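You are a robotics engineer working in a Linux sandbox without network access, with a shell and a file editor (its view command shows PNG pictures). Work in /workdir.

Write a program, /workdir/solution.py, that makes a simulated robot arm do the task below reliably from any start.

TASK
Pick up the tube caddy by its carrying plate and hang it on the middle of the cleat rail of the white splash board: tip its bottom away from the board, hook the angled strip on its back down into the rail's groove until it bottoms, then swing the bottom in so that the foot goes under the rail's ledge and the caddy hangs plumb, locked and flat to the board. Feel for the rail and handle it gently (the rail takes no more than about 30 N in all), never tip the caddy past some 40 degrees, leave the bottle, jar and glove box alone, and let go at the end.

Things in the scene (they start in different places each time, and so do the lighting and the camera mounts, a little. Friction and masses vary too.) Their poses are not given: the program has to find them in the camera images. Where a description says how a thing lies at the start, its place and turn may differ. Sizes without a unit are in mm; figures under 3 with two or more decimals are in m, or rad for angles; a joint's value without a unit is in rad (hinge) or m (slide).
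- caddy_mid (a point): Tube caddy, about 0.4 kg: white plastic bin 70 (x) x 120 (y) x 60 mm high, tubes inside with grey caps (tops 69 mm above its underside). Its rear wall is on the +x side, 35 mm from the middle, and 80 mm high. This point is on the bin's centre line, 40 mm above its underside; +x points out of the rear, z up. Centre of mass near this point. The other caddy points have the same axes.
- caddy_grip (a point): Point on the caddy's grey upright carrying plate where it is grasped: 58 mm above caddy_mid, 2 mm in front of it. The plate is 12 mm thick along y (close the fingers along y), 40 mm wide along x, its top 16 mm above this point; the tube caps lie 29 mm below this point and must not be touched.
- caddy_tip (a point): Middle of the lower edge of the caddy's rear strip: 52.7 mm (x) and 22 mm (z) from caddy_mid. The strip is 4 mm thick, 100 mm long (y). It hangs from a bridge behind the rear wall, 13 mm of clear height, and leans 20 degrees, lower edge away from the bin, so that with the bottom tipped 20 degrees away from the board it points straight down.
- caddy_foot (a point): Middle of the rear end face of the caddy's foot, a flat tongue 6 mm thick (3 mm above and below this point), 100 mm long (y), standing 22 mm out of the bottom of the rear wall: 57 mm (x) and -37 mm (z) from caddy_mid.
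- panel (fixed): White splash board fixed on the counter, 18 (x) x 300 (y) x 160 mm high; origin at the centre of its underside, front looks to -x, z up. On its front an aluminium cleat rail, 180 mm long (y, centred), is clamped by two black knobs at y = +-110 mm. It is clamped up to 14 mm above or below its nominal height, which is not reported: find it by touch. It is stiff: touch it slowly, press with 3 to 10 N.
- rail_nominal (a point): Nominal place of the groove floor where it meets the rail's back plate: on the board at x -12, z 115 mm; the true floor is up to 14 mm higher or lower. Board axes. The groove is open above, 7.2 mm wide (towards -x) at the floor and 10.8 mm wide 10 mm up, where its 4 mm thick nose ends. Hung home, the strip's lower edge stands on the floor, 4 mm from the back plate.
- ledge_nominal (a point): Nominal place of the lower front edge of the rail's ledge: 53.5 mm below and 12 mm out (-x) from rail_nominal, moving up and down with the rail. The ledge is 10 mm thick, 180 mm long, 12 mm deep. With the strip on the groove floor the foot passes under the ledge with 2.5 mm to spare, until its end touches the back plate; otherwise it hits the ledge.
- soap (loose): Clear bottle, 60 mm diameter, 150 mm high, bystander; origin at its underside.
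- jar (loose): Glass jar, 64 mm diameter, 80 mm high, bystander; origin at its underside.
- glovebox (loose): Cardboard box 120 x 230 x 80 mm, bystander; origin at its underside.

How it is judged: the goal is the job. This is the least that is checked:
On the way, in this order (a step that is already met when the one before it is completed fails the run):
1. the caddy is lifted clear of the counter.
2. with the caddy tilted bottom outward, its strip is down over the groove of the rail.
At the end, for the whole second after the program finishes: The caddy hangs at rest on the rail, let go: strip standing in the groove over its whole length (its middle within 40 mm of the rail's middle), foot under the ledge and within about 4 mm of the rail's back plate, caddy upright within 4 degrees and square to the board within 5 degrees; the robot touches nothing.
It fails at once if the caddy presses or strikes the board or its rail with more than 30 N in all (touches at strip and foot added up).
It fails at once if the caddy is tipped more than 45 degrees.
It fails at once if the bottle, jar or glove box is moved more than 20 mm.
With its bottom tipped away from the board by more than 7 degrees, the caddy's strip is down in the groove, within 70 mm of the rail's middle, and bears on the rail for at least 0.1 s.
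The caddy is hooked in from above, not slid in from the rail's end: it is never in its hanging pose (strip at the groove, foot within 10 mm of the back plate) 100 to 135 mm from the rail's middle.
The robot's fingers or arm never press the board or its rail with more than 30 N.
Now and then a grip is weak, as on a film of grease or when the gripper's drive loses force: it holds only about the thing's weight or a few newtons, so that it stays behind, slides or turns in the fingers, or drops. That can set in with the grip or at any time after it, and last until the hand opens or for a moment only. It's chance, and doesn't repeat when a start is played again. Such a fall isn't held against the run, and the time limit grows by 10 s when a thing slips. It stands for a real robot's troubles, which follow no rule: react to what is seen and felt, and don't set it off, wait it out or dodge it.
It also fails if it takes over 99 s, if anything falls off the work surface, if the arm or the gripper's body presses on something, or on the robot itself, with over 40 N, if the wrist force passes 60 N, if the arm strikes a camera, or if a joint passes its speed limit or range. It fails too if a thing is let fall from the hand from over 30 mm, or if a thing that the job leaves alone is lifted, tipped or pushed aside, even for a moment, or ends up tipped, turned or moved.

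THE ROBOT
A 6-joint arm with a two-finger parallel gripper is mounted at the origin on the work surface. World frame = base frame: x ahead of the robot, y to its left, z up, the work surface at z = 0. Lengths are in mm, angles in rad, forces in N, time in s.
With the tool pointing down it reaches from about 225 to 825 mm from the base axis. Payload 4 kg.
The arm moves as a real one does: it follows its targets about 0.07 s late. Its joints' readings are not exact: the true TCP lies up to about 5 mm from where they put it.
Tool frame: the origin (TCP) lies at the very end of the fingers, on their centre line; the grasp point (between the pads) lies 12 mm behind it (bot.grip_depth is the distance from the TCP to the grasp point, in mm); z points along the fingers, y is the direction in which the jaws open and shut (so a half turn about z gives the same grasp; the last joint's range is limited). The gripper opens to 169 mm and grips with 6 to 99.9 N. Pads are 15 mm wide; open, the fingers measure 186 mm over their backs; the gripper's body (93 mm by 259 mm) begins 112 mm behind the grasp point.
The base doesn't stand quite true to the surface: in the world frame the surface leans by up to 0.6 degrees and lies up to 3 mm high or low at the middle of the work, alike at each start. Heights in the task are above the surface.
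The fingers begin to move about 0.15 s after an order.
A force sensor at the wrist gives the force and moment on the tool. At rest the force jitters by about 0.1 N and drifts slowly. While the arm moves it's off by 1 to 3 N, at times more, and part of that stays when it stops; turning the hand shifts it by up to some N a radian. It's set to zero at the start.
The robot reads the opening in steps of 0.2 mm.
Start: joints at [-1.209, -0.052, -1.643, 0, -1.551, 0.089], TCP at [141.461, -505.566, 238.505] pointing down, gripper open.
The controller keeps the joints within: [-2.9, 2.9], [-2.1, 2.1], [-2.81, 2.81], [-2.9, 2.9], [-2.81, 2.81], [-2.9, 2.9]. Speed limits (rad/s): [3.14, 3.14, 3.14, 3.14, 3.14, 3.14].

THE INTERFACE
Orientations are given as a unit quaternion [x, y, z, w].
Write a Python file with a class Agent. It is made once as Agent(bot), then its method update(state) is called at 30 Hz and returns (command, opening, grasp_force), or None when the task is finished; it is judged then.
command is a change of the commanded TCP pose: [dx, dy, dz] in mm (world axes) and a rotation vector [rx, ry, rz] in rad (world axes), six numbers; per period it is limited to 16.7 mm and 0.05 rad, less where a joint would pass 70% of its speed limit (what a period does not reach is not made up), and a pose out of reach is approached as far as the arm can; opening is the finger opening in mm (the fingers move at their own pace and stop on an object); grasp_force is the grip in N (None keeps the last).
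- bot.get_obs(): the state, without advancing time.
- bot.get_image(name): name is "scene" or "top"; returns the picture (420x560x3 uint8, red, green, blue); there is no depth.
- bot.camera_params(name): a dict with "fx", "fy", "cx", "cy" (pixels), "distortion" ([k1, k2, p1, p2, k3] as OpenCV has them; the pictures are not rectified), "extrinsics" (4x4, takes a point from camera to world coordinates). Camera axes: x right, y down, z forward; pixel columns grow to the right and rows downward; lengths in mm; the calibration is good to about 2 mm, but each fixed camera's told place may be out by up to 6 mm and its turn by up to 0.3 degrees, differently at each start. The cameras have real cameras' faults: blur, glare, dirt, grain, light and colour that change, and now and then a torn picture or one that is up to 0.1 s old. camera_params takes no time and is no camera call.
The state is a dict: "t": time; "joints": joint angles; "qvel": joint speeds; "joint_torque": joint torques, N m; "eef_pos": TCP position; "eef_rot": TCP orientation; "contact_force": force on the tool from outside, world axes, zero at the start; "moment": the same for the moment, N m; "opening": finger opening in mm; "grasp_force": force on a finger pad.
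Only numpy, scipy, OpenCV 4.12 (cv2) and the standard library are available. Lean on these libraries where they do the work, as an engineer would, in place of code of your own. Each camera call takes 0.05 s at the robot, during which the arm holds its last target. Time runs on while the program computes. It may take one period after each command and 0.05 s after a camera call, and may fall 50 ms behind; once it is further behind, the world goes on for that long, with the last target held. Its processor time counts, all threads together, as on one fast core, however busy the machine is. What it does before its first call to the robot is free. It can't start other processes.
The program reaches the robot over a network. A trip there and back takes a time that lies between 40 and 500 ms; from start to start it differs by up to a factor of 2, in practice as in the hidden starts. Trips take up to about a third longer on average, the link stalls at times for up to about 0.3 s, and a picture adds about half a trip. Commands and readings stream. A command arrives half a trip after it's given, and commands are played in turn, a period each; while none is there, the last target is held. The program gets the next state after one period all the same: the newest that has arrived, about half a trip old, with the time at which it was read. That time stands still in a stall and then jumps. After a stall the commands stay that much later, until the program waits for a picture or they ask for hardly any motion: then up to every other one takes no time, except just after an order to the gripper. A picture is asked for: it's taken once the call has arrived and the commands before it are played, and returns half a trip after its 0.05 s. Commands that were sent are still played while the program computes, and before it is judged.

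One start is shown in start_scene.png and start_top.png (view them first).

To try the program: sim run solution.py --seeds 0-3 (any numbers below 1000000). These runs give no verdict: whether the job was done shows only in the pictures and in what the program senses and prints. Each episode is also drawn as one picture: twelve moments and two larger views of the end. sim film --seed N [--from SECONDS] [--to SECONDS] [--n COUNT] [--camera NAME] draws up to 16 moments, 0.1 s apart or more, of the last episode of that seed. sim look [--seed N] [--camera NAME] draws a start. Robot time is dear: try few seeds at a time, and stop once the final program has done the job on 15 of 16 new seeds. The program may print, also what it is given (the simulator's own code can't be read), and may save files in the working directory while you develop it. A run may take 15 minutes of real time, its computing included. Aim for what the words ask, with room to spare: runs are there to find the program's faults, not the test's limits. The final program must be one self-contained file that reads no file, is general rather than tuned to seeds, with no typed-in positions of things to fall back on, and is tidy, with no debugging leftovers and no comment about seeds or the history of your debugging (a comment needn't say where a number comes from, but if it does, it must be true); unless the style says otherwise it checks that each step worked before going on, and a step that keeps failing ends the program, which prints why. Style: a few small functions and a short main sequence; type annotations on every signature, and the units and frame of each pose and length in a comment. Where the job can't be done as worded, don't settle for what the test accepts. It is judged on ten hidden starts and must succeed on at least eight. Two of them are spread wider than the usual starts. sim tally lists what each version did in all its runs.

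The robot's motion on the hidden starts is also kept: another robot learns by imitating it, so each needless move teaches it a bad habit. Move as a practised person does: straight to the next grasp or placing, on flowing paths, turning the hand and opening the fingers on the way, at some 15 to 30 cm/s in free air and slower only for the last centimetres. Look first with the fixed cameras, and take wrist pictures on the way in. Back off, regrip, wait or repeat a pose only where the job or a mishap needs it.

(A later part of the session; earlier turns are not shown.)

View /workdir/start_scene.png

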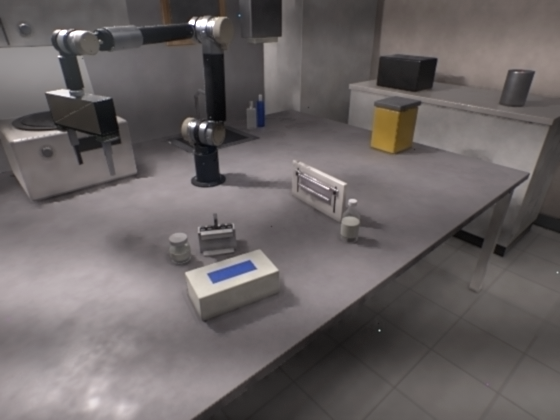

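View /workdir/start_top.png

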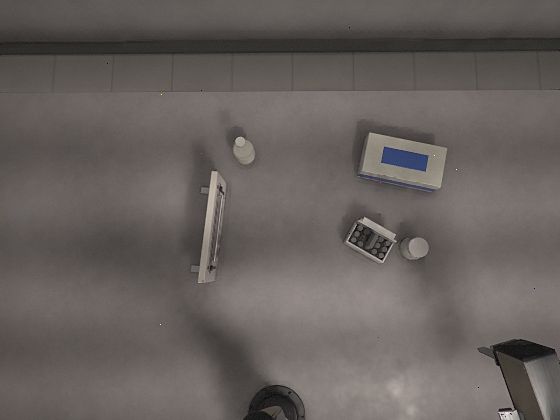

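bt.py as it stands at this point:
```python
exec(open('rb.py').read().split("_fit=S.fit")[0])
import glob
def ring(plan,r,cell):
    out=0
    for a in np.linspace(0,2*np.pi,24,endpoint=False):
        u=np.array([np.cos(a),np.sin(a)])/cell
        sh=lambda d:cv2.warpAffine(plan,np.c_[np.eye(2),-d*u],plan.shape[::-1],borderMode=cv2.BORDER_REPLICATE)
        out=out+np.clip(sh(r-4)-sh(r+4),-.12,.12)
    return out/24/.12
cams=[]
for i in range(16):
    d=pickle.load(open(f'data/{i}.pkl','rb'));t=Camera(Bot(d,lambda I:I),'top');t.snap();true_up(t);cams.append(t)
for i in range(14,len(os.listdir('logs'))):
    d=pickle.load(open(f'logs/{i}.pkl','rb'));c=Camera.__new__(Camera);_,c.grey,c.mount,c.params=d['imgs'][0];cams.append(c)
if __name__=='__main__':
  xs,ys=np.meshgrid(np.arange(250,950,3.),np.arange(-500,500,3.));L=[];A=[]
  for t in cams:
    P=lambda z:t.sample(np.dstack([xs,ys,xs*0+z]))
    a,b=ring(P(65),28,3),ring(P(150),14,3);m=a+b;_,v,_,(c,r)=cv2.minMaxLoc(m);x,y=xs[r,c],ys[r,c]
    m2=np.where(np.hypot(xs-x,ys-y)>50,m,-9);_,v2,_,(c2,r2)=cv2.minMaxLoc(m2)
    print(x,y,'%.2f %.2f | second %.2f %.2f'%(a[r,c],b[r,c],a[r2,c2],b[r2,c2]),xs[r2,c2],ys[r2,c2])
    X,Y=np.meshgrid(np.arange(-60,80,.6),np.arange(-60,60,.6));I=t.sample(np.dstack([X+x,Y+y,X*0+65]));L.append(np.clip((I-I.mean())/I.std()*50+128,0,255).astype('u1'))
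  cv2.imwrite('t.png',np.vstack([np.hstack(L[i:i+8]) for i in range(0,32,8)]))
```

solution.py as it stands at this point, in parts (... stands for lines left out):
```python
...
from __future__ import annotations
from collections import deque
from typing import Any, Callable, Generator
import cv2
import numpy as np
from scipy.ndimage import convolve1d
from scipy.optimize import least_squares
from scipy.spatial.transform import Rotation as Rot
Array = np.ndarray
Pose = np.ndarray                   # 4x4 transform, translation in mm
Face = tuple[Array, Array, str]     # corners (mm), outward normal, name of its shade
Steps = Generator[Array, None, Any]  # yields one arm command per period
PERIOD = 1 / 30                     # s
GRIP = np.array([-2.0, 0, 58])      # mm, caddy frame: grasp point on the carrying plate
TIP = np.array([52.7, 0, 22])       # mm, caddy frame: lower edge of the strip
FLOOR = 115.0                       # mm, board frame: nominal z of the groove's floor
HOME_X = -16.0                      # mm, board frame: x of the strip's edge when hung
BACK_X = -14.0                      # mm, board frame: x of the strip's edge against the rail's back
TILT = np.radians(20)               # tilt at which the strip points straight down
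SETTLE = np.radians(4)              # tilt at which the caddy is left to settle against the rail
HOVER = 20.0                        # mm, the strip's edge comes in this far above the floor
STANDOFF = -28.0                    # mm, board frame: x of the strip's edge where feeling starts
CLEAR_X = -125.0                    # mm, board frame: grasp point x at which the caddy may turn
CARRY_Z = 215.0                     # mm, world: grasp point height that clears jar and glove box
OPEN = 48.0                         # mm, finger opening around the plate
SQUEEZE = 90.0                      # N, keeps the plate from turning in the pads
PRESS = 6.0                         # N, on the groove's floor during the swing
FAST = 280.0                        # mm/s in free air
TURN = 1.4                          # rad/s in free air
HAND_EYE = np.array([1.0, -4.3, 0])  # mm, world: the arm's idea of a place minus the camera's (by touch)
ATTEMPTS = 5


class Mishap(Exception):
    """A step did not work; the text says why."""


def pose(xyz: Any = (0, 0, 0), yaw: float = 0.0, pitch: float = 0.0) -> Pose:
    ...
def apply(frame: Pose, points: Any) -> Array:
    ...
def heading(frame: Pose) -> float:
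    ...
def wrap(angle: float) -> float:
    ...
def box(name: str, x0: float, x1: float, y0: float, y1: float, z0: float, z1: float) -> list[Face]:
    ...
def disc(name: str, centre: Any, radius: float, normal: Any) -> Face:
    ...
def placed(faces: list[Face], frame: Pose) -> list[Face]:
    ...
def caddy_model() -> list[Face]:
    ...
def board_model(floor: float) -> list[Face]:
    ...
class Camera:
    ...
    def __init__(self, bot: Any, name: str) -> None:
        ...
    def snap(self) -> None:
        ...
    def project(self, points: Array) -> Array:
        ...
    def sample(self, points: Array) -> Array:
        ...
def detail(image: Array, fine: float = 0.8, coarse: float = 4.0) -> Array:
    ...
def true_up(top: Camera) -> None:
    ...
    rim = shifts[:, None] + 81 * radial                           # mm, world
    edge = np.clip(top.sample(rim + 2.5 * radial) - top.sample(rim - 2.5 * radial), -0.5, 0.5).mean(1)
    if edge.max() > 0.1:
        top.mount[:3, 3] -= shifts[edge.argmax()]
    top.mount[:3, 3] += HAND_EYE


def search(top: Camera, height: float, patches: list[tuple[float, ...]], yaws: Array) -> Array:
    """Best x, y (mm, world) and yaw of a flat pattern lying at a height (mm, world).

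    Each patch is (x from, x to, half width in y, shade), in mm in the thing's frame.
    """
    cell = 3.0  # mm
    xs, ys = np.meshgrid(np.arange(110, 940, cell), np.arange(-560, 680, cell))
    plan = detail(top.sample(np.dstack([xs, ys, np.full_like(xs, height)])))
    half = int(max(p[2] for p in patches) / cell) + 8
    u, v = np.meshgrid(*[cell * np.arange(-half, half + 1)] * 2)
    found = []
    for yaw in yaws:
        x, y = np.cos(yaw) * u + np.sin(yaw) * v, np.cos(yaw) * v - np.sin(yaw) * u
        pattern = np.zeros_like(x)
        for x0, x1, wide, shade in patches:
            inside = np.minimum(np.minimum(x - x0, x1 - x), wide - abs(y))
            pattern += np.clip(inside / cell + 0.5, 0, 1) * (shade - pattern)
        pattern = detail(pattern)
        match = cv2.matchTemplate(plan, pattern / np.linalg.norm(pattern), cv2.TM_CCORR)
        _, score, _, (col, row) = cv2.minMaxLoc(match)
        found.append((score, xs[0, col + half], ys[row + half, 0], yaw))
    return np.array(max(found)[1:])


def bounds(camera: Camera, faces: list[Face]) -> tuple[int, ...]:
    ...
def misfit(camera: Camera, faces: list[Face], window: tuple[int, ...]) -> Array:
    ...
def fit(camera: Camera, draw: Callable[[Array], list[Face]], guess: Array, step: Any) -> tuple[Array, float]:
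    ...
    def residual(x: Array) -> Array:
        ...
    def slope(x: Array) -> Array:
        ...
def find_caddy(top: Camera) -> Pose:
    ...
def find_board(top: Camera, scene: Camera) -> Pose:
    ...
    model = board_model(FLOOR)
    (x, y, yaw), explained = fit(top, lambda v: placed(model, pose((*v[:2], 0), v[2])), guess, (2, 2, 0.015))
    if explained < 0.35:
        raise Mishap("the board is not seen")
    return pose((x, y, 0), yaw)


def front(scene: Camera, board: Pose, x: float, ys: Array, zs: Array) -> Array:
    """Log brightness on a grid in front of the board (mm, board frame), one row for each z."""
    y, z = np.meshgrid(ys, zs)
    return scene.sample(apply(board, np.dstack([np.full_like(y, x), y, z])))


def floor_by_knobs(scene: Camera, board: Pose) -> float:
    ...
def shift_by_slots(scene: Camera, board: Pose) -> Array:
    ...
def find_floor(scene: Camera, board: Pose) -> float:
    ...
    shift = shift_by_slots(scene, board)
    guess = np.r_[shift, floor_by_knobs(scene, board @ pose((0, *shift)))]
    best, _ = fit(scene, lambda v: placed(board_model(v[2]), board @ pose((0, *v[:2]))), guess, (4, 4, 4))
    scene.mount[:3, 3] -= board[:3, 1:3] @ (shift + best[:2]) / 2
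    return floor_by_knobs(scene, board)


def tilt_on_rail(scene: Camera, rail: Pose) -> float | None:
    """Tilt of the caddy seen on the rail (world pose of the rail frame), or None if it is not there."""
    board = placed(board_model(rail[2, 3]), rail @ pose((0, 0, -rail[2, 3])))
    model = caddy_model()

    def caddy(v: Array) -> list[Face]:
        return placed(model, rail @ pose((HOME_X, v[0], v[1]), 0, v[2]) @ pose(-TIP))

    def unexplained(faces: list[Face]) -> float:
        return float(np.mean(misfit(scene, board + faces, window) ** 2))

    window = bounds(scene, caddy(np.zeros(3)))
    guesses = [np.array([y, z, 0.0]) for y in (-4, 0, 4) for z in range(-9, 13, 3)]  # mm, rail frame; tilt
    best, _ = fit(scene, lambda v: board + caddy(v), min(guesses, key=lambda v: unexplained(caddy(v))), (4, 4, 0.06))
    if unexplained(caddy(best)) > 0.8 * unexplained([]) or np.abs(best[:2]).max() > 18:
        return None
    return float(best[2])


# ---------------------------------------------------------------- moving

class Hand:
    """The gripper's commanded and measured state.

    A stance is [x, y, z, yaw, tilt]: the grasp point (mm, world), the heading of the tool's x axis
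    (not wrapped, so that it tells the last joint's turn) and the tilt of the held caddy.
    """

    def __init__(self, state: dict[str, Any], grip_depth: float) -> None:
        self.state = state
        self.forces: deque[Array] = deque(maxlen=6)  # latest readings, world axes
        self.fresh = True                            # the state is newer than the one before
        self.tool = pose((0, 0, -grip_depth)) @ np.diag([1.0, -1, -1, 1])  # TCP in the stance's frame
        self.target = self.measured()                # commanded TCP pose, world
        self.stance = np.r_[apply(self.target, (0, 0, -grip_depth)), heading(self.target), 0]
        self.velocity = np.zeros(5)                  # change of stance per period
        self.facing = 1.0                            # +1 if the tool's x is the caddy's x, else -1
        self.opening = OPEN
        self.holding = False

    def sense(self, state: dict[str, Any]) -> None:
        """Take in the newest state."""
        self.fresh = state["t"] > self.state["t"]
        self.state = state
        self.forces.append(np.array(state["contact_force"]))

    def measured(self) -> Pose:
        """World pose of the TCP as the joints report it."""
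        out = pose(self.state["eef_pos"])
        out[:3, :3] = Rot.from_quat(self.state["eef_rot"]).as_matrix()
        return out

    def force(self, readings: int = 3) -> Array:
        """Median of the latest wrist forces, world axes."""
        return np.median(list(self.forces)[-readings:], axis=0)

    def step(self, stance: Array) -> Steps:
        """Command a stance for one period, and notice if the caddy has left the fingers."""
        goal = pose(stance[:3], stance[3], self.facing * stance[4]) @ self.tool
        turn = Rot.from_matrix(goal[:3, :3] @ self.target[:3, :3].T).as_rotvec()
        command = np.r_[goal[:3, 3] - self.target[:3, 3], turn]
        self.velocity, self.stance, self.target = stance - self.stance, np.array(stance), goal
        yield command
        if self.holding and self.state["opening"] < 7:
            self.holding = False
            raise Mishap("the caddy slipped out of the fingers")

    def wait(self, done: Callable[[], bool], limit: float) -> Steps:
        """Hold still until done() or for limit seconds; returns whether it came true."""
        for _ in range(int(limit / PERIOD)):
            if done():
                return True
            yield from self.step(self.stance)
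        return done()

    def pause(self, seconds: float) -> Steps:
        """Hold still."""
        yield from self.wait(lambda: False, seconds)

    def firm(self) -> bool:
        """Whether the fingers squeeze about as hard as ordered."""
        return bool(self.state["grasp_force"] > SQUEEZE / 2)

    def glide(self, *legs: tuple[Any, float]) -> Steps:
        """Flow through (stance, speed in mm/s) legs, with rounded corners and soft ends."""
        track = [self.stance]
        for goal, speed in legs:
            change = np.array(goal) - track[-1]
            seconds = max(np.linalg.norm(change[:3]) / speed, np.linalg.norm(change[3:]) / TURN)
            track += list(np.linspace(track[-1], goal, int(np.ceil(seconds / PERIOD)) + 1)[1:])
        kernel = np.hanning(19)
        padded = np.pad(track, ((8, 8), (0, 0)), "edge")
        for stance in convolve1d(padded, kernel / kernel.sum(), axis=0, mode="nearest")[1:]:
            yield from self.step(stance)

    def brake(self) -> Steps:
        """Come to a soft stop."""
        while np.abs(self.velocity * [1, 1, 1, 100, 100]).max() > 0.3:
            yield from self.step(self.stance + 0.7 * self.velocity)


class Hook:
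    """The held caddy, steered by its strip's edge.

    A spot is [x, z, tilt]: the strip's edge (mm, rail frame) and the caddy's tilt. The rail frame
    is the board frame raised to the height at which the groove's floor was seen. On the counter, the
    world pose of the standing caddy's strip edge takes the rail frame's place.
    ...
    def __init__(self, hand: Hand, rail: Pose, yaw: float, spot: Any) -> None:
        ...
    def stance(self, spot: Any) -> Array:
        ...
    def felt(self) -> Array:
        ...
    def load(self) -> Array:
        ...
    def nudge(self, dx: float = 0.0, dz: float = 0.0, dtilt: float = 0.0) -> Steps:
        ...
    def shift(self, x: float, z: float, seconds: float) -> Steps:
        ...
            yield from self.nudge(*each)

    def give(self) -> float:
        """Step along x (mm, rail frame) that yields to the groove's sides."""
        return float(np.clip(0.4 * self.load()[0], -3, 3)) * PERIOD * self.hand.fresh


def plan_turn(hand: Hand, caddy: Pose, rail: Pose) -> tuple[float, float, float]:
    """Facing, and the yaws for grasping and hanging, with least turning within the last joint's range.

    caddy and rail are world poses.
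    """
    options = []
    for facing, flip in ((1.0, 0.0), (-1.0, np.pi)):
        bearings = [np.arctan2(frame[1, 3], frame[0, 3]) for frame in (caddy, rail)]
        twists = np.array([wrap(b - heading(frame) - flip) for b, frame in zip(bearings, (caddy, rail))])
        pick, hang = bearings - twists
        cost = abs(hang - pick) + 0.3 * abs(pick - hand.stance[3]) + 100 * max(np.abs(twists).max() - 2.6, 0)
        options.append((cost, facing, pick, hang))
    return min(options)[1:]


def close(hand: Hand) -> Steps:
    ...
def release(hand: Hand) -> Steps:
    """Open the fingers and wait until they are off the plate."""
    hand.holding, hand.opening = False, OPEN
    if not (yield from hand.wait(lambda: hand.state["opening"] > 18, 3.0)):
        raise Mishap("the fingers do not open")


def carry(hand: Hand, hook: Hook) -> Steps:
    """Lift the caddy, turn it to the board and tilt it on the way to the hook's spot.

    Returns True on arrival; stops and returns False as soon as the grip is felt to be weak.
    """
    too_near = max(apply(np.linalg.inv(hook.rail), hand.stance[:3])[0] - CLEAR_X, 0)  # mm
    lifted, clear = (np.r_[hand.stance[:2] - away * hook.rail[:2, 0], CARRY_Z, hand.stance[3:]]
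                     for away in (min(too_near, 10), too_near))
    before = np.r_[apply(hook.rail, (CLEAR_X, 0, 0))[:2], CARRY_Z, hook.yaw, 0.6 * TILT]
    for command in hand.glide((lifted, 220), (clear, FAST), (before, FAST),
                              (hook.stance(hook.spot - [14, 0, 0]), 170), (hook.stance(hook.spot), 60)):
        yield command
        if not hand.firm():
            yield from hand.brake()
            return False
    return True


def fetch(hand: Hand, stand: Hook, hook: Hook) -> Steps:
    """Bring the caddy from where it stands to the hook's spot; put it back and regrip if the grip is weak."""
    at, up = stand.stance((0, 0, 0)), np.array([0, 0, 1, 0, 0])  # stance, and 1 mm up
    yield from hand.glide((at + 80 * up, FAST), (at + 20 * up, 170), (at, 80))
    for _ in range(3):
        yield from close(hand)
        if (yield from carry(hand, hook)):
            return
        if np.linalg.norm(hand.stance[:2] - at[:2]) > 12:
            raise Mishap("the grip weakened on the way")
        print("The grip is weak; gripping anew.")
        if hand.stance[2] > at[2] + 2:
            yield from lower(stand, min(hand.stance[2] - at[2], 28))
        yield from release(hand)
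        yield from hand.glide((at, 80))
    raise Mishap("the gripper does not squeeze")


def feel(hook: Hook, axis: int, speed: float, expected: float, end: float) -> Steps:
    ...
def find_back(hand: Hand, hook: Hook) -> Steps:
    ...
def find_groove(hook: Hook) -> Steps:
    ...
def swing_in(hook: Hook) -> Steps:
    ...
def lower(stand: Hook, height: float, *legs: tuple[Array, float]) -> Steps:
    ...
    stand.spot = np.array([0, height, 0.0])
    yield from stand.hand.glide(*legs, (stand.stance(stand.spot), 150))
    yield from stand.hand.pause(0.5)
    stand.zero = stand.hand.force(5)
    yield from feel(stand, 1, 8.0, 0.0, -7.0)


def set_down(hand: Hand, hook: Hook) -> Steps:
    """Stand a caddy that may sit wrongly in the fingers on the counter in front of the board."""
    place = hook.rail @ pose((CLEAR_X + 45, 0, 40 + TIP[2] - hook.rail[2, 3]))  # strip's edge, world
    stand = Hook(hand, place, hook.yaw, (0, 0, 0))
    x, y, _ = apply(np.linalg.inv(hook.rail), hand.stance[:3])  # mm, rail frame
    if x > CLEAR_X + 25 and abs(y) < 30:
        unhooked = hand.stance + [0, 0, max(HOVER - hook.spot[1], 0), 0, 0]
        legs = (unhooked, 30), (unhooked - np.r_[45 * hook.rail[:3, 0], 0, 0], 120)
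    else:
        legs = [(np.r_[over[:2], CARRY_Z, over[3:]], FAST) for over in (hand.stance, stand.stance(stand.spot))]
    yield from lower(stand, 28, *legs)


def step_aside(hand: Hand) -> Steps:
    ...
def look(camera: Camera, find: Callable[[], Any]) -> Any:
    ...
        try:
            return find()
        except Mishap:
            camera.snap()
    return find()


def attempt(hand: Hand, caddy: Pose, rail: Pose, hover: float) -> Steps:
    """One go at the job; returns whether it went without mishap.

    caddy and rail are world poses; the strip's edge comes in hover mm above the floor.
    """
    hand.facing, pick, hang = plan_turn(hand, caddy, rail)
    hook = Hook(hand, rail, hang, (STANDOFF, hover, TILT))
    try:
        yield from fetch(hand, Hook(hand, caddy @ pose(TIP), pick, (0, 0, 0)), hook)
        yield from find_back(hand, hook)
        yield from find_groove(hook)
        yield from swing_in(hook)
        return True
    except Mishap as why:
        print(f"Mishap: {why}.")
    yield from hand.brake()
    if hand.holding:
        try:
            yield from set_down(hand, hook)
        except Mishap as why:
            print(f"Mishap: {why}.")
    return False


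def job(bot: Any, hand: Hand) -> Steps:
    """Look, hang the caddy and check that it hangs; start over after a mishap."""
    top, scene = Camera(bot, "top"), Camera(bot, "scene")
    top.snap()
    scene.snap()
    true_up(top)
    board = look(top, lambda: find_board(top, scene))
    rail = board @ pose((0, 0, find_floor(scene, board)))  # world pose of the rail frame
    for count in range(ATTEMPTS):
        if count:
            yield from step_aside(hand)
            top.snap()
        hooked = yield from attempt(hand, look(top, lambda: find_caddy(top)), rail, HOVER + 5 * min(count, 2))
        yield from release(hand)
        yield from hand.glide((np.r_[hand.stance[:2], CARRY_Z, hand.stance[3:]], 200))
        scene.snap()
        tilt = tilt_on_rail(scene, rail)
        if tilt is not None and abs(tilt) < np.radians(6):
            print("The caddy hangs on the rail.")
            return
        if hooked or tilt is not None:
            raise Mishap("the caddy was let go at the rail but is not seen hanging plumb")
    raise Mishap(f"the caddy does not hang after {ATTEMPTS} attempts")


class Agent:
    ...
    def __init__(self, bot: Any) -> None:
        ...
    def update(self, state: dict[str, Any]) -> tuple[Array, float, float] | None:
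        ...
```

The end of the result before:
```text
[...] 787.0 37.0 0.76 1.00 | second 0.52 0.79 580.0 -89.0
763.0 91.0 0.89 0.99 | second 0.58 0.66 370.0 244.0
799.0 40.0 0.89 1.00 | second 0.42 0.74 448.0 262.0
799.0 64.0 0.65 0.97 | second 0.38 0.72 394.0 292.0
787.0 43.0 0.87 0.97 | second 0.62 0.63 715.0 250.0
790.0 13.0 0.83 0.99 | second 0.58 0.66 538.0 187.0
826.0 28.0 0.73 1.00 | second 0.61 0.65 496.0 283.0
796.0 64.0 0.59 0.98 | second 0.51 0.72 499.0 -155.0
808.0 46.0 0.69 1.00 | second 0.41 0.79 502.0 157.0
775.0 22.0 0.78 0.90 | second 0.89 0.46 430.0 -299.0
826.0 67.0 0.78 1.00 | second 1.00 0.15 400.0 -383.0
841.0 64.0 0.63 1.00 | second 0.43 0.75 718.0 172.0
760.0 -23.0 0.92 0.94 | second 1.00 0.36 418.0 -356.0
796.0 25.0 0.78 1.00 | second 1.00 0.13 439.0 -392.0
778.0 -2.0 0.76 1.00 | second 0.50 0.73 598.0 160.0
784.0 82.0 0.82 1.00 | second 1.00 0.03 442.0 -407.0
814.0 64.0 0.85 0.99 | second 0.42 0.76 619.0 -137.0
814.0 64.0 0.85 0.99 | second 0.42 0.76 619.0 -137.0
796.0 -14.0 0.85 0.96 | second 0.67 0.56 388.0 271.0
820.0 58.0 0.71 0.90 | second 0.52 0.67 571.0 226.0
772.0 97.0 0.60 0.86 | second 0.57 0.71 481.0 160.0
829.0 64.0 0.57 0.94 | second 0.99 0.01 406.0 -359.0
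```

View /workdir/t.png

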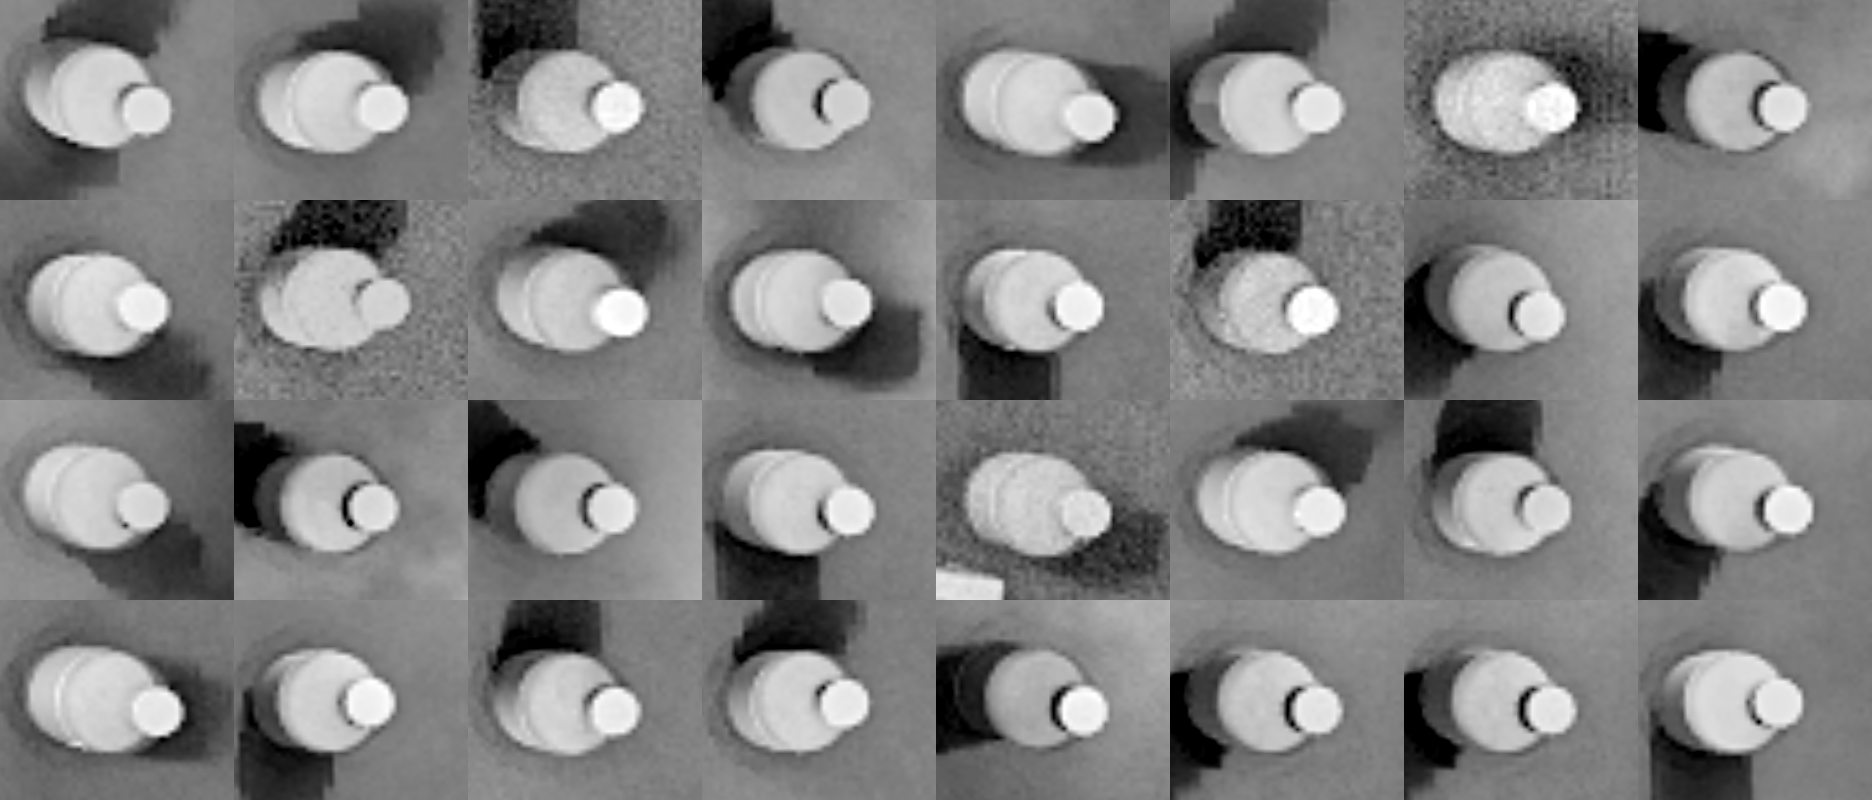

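```bash
cd /workdir; python3 - <<'E'
s=open('solution.py').read()
def rep(a,b,n=1):
    global s
    assert s.count(a)==n,a
    s=s.replace(a,b)
def between(a,b,new):
    global s
    i=s.index(a);j=s.index(b);s=s[:i]+new+s[j:]
rep("OPEN = 48.0 ","OVER_Z = 275.0                      # mm, world: grasp point height that clears the bottle too\nOPEN = 48.0 ")
rep("ATTEMPTS = 5","CELL = 3.0                          # mm, grid on which the top picture is searched\nATTEMPTS = 5")
rep('''def search(''','''def plan_grid(height: float) -> Array:
    """World points (mm) that cover the work area at a height: rows go along y, columns along x."""
    xs, ys = np.meshgrid(np.arange(110, 940, CELL), np.arange(-560, 680, CELL))
    return np.dstack([xs, ys, np.full_like(xs, height)])


def search(''')
rep('''    cell = 3.0  # mm
    xs, ys = np.meshgrid(np.arange(110, 940, cell), np.arange(-560, 680, cell))
    plan = detail(top.sample(np.dstack([xs, ys, np.full_like(xs, height)])))
''','''    grid = plan_grid(height)
    plan = detail(top.sample(grid))
''')
rep("/ cell","/ CELL",2);rep("[cell * np","[CELL * np")
rep("xs[0, col + half], ys[row + half, 0], yaw","*grid[row + half, col + half, :2], yaw")
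rep('''def front(''','''def find_bottle(top: Camera) -> Array:
    """World position (mm) of the bottle's underside, told by the round outlines of its body and cap."""
    roundness = np.zeros(plan_grid(0).shape[:2], np.float32)
    for height, radius in ((78, 28), (150, 14)):  # mm
        plan = top.sample(plan_grid(height))
        for angle in np.linspace(0, 2 * np.pi, 24, endpoint=False):
            outward = np.array([np.cos(angle), np.sin(angle)]) / CELL
            inner, outer = (cv2.warpAffine(plan, np.c_[np.eye(2), -r * outward], plan.shape[::-1],
                                           borderMode=cv2.BORDER_REPLICATE) for r in (radius - 4, radius + 4))
            roundness += np.clip(inner - outer, -0.12, 0.12)
    col, row = cv2.minMaxLoc(cv2.GaussianBlur(roundness, (0, 0), 0.7))[3]
    return plan_grid(0)[row, col]


def front(''')
rep('''def tilt_on_rail(scene: Camera, rail: Pose) -> float | None:
    """Tilt of the caddy seen on the rail (world pose of the rail frame), or None if it is not there."""
    board = placed(board_model(rail[2, 3]), rail @ pose((0, 0, -rail[2, 3])))
''','''def tilt_on_rail(scene: Camera, board: Pose, rail: Pose) -> float | None:
    """Tilt of the caddy seen on the rail, or None if it is not there; board and rail are world poses."""
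    behind = placed(board_model(rail[2, 3]), board)
''')
rep("board + faces","behind + faces")
rep("    best, _ = fit(scene, lambda v: board + caddy(v), min(guesses, key=lambda v: unexplained(caddy(v))), (4, 4, 0.06))\n","    guess = min(guesses, key=lambda v: unexplained(caddy(v)))\n    best, _ = fit(scene, lambda v: behind + caddy(v), guess, (4, 4, 0.06))\n")
rep("> 0.8 * unexplained","> 0.72 * unexplained")
rep('''    is the board frame raised to the height at which the groove's floor was seen. On the counter, the
    world pose of the standing caddy's strip edge takes the rail frame's place.''','''    is the board frame moved to where the caddy is to hang, at the height seen for the groove's floor.
    On the counter, the world pose of the standing caddy's strip edge takes the rail frame's place.''')
rep('''def plan_turn(''','''def sidestep(board: Pose, bottle: Array) -> float:
    """Where along the rail to hang (mm, board y): the middle, unless the bottle (mm, world) is in the way."""
    x, y, _ = apply(np.linalg.inv(board), bottle)
    overlap = 60 + 30 + 12 - abs(y)  # mm: half the caddy, half the bottle and a gap
    return float(-np.sign(y) * np.clip(overlap, 0, 30)) if -210 < x < 0 else 0.0


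def plan_height(caddy: Pose, rail: Pose, bottle: Array) -> float:
    """Grasp point height for carrying: higher if the turning caddy could reach the bottle (all mm, world)."""
    way = np.linspace(caddy[:3, 3], apply(rail, (CLEAR_X, 0, 0)), 40)
    return OVER_Z if np.linalg.norm((way - bottle)[:, :2], axis=1).min() < 112 else CARRY_Z


def at_rail(hand: Hand, rail: Pose) -> bool:
    """Whether the hand is close in front of the rail (world pose of the rail frame)."""
    x, y, _ = apply(np.linalg.inv(rail), hand.stance[:3])
    return bool(x > CLEAR_X + 25 and abs(y) < 30)


def plan_turn(''')
rep("def carry(hand: Hand, hook: Hook)","def carry(hand: Hand, hook: Hook, height: float)")
rep("Lift the caddy, turn it to the board and tilt it on the way to the hook's spot.","Lift the caddy to a height (mm, world), turn it to the board and tilt it on the way to the hook's spot.")
rep("hook.rail[:2, 0], CARRY_Z,","hook.rail[:2, 0], height,");rep("[:2], CARRY_Z, hook.yaw","[:2], height, hook.yaw")
rep("def fetch(hand: Hand, stand: Hook, hook: Hook)","def fetch(hand: Hand, stand: Hook, hook: Hook, height: float)")
rep("Bring the caddy from where it stands to the hook's spot; put it back and regrip if the grip is weak.","Carry the caddy to the hook's spot at a height (mm, world); put it back and regrip if the grip is weak.")
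rep("carry(hand, hook))","carry(hand, hook, height))")
rep('''def set_down(hand: Hand, hook: Hook) -> Steps:
    """Stand a caddy that may sit wrongly in the fingers on the counter in front of the board."""''','''def set_down(hand: Hand, hook: Hook, height: float) -> Steps:
    """Stand a badly held caddy in front of the board, coming off the rail or along at a height (mm, world)."""''')
rep('''    x, y, _ = apply(np.linalg.inv(hook.rail), hand.stance[:3])  # mm, rail frame
    if x > CLEAR_X + 25 and abs(y) < 30:''','''    if at_rail(hand, hook.rail):''')
rep("over[:2], CARRY_Z,","over[:2], height,")
rep("rail: Pose, hover: float)","rail: Pose, bottle: Array, hover: float)")
rep("caddy and rail are world poses; the strip's","caddy, rail and bottle are in the world frame (mm); the strip's")
rep("(STANDOFF, hover, TILT))\n","(STANDOFF, hover, TILT))\n    height = plan_height(caddy, rail, bottle)\n")
rep("(0, 0, 0)), hook)","(0, 0, 0)), hook, height)");rep("set_down(hand, hook)","set_down(hand, hook, height)")
between("    rail = board @ pose((0, 0, find_floor","    raise Mishap(f\"the caddy does not hang",'''    bottle = find_bottle(top)
    rail = board @ pose((0, sidestep(board, bottle), find_floor(scene, board)))  # world pose of the rail frame
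    for count in range(ATTEMPTS):
        if count:
            yield from step_aside(hand)
            top.snap()
        caddy = look(top, lambda: find_caddy(top))
        hooked = yield from attempt(hand, caddy, rail, bottle, HOVER + 4 * min(count, 2))
        yield from release(hand)
        yield from hand.glide((np.r_[hand.stance[:2], max(hand.stance[2], CARRY_Z), hand.stance[3:]], 200))
        if at_rail(hand, rail):
            scene.snap()
            tilt = tilt_on_rail(scene, board, rail)
            if tilt is not None and abs(tilt) < np.radians(6):
                print("The caddy hangs on the rail.")
                return
            if hooked or tilt is not None:
                raise Mishap("the caddy left the hand at the rail but is not seen hanging plumb")
''')
open('solution.py','w').write(s)
E
awk 'length>120' solution.py; cat > bt2.py <<'E'
from bt import *
import time
sc=Camera(Bot(pickle.load(open('data/0.pkl','rb')),None),'scene')
for t in cams:
    t0=time.time();b=find_bottle(t);t0=time.time()-t0;B=find_board(t,sc);C=find_caddy(t);y=sidestep(B,b)
    print(b[:2],apply(np.linalg.inv(B),b)[:2],round(y),plan_height(C,B@pose((0,y,115)),b),round(t0,2),end=' | ')
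E
OMP_NUM_THREADS=1 python3 bt2.py; echo; cat solution.py wrap.txt > dev.py; sim run dev.py --seeds 203-203; sim film --seed 203 --camera top --from 0 --to 21 --n 4
```

```text
[791.  76.] [-129.5 -219.3] 0 215.0 0.16 | [797.  19.] [-264.7  -42.7] 0 215.0 0.14 | [818.  37.] [-179.9 -315.6] 0 215.0 0.14 | [782.  13.] [-185.  -191.9] 0 215.0 0.15 | [827.  64.] [-117.7 -327.1] 0 215.0 0.14 | [815.  22.] [ -92.7 -198. ] 0 215.0 0.14 | [800.   1.] [-122.8 -156.9] 0 215.0 0.14 | [791.  22.] [-319.2 -248.4] 0 215.0 0.14 | [782.  10.] [-282.6 -201.2] 0 215.0 0.14 | [812.  10.] [-334.  -132.5] 0 215.0 0.13 | [848.  67.] [-125.6 -327.9] 0 215.0 0.15 | [764. -11.] [-110.4 -177.2] 0 215.0 0.15 | [773.  28.] [-244.1 -188.1] 0 215.0 0.15 | [785.  40.] [-227.5 -322.3] 0 215.0 0.13 | [761.  91.] [-277.  -192.9] 0 215.0 0.13 | [797.  40.] [-184.2 -291.6] 0 215.0 0.13 | [800.  64.] [-290.1 -283. ] 0 215.0 0.13 | [785.  43.] [-195.4 -167. ] 0 215.0 0.14 | [788.  16.] [-222.8 -139.5] 0 215.0 0.13 | [824.  28.] [-313.7 -153.1] 0 215.0 0.13 | [797.  67.] [ -49.5 -192.8] 0 215.0 0.13 | [809.  46.] [-114.8 -331.8] 0 215.0 0.13 | [776.  25.] [-115.9 -339.9] 0 215.0 0.15 | [824.  67.] [-350.7 -370.6] 0 215.0 0.14 | [842.  64.] [-148.7 -158.6] 0 215.0 0.15 | [755. -23.] [-199.7 -113.8] 0 215.0 0.14 | [794.  28.] [-285.9 -204.3] 0 215.0 0.15 | [776.  -2.] [-145.3 -271.5] 0 215.0 0.15 | [782.  79.] [-123.2  -78.3] 24 275.0 0.14 | [812.  64.] [-145.5 -330.5] 0 215.0 0.14 | [812.  64.] [-145.5 -330.5] 0 215.0 0.14 | [794. -14.] [-416.4 -146.1] 0 215.0 0.14 | [818.  55.] [-141.1 -345.9] 0 215.0 0.12 | [770.  94.] [-176.9 -168. ] 0 215.0 0.13 | [830.  64.] [-221.9 -220. ] 0 215.0 0.13 | 
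seed 203: ran (21.82 s, 0.59 s of it while the program computed)
  peaks (forces smoothed over 0.04 s; joint_speed as a share of its limit): {'wrist_N': 9.25, 'joint_speed': 0.35}
  printed:
    The caddy hangs on the rail.
    close@4.8 carry@8.1 feel0@10.7=-12.9 feel1@16.3=-2.6 swing@18.4 felt[-17.6  -2.3] tilt3.8 load[ 1.3 10. ] release@18.9 SEEN -0.5
    peak side -7.0 3.2 down 13.0 rail [657.7  77.  112.5] facing 1.0 q6 1.46
    log 33
seed 203 drawn, picture: /workdir/pics/film_76_203.png
1 run
picture: /workdir/pics/part_3_203.png
```

```bash
cd /workdir; python3 -c "
import cv2,numpy as np
I=cv2.imread('pics/part_3_203.png');J=cv2.imread('pics/part_1_203.png')
c=lambda I,x,y:cv2.resize(I[y+110:y+250,x+220:x+340],None,fx=4,fy=4,interpolation=cv2.INTER_CUBIC)
cv2.imwrite('t.png',np.hstack([c(I,0,0),c(I,0,450),c(I,600,450),c(J,0,450)]))"
```

View /workdir/t.png

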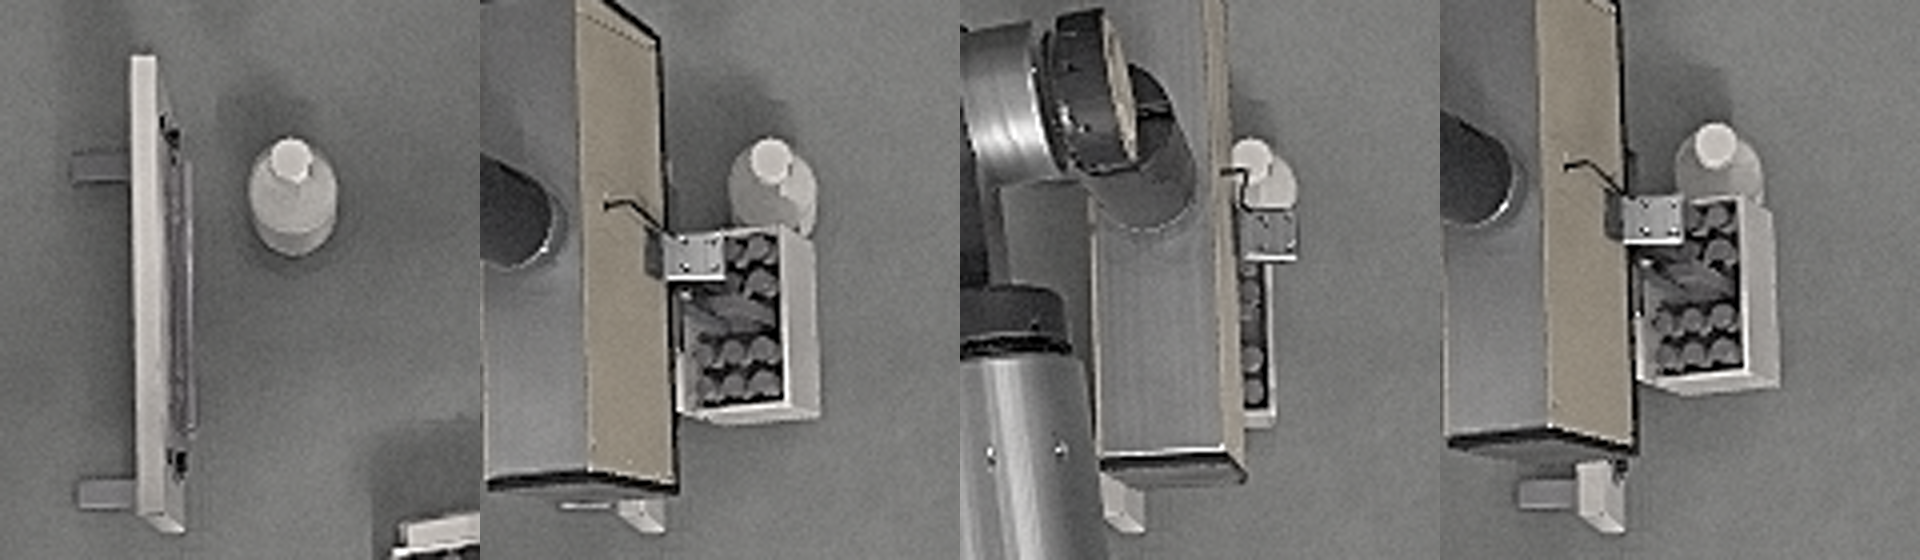

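```bash
cd /workdir; sim run solution.py --seeds 300-307 | grep -v -e drawn -e printed:; sim run solution.py --seeds 308-315 | grep -v -e drawn -e printed:; python3 - <<'E'
import cv2,glob,numpy as np
L=[];M=[]
for s in range(300,316):
    I=cv2.imread(glob.glob(f'pics/film_*_{s}.png')[0]);L.append(cv2.resize(I[815:1005,750:1030],None,fx=1.9,fy=1.9,interpolation=cv2.INTER_CUBIC))
    a=cv2.resize(I[:225,:300],(600,450))[140:370,140:420];b=I[675:,600:][140:370,140:420]
    M.append(cv2.resize(np.dstack([cv2.cvtColor(a,6),cv2.cvtColor(a,6),cv2.cvtColor(cv2.GaussianBlur(b,(0,0),.8),6)]),None,fx=1.7,fy=1.7))
for n,K in(('t',L),('s',M)): cv2.imwrite(n+'.png',np.vstack([np.hstack(K[i:i+4]) for i in range(0,16,4)]))
E
```

View /workdir/t.png

View /workdir/s.png

```text
seed 300: ran (20.04 s, 0.6 s of it while the program computed)
  peaks (forces smoothed over 0.04 s; joint_speed as a share of its limit): {'wrist_N': 8.34, 'joint_speed': 0.38}
    The caddy hangs on the rail.
seed 301: ran (3.31 s, 0.64 s of it while the program computed)
  peaks (forces smoothed over 0.04 s; joint_speed as a share of its limit): {'wrist_N': 0.02, 'joint_speed': 0.0}
    Stopped: no upright caddy is seen on the counter.
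seed 302: ran (19.77 s, 0.54 s of it while the program computed)
  peaks (forces smoothed over 0.04 s; joint_speed as a share of its limit): {'wrist_N': 10.45, 'joint_speed': 0.31}
    The caddy hangs on the rail.
seed 303: ran (21.08 s, 0.43 s of it while the program computed)
  peaks (forces smoothed over 0.04 s; joint_speed as a share of its limit): {'wrist_N': 7.31, 'joint_speed': 0.36}
    The caddy hangs on the rail.
seed 304: ran (20.76 s, 0.5 s of it while the program computed)
  peaks (forces smoothed over 0.04 s; joint_speed as a share of its limit): {'wrist_N': 9.14, 'joint_speed': 0.22}
    The caddy hangs on the rail.
seed 305: ran (19.74 s, 0.62 s of it while the program computed)
  peaks (forces smoothed over 0.04 s; joint_speed as a share of its limit): {'wrist_N': 8.6, 'joint_speed': 0.31}
    The caddy hangs on the rail.
seed 306: ran (22.01 s, 0.5 s of it while the program computed)
  peaks (forces smoothed over 0.04 s; joint_speed as a share of its limit): {'wrist_N': 10.71, 'joint_speed': 0.53}
    The caddy hangs on the rail.
seed 307: ran (19.67 s, 0.67 s of it while the program computed)
  peaks (forces smoothed over 0.04 s; joint_speed as a share of its limit): {'wrist_N': 12.49, 'joint_speed': 0.45}
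    The caddy hangs on the rail.
8 run
seed 308: ran (35.16 s, 0.53 s of it while the program computed)
  peaks (forces smoothed over 0.04 s; joint_speed as a share of its limit): {'wrist_N': 8.13, 'joint_speed': 0.23}
    Mishap: the grip weakened on the way.
    The caddy hangs on the rail.
seed 309: ran (25.87 s, 0.49 s of it while the program computed)
  peaks (forces smoothed over 0.04 s; joint_speed as a share of its limit): {'wrist_N': 8.94, 'joint_speed': 0.43}
    The caddy hangs on the rail.
seed 310: ran (20.22 s, 0.43 s of it while the program computed)
  peaks (forces smoothed over 0.04 s; joint_speed as a share of its limit): {'wrist_N': 8.62, 'joint_speed': 0.25}
    The caddy hangs on the rail.
seed 311: ran (23.33 s, 0.51 s of it while the program computed)
  peaks (forces smoothed over 0.04 s; joint_speed as a share of its limit): {'wrist_N': 12.77, 'joint_speed': 0.39}
    The caddy hangs on the rail.
seed 312: ran (21.27 s, 0.48 s of it while the program computed)
  peaks (forces smoothed over 0.04 s; joint_speed as a share of its limit): {'wrist_N': 7.83, 'joint_speed': 0.67}
    The caddy hangs on the rail.
seed 313: ran (21.07 s, 0.38 s of it while the program computed)
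  peaks (forces smoothed over 0.04 s; joint_speed as a share of its limit): {'wrist_N': 9.0, 'joint_speed': 0.68}
    The caddy hangs on the rail.
seed 314: ran (20.52 s, 0.51 s of it while the program computed)
  peaks (forces smoothed over 0.04 s; joint_speed as a share of its limit): {'wrist_N': 7.97, 'joint_speed': 0.37}
    The caddy hangs on the rail.
seed 315: ran (23.08 s, 0.54 s of it while the program computed)
  peaks (forces smoothed over 0.04 s; joint_speed as a share of its limit): {'wrist_N': 11.38, 'joint_speed': 0.54}
    The caddy hangs on the rail.
8 run
Traceback (most recent call last):
  File "<stdin>", line 4, in <module>
IndexError: list index out of range
```

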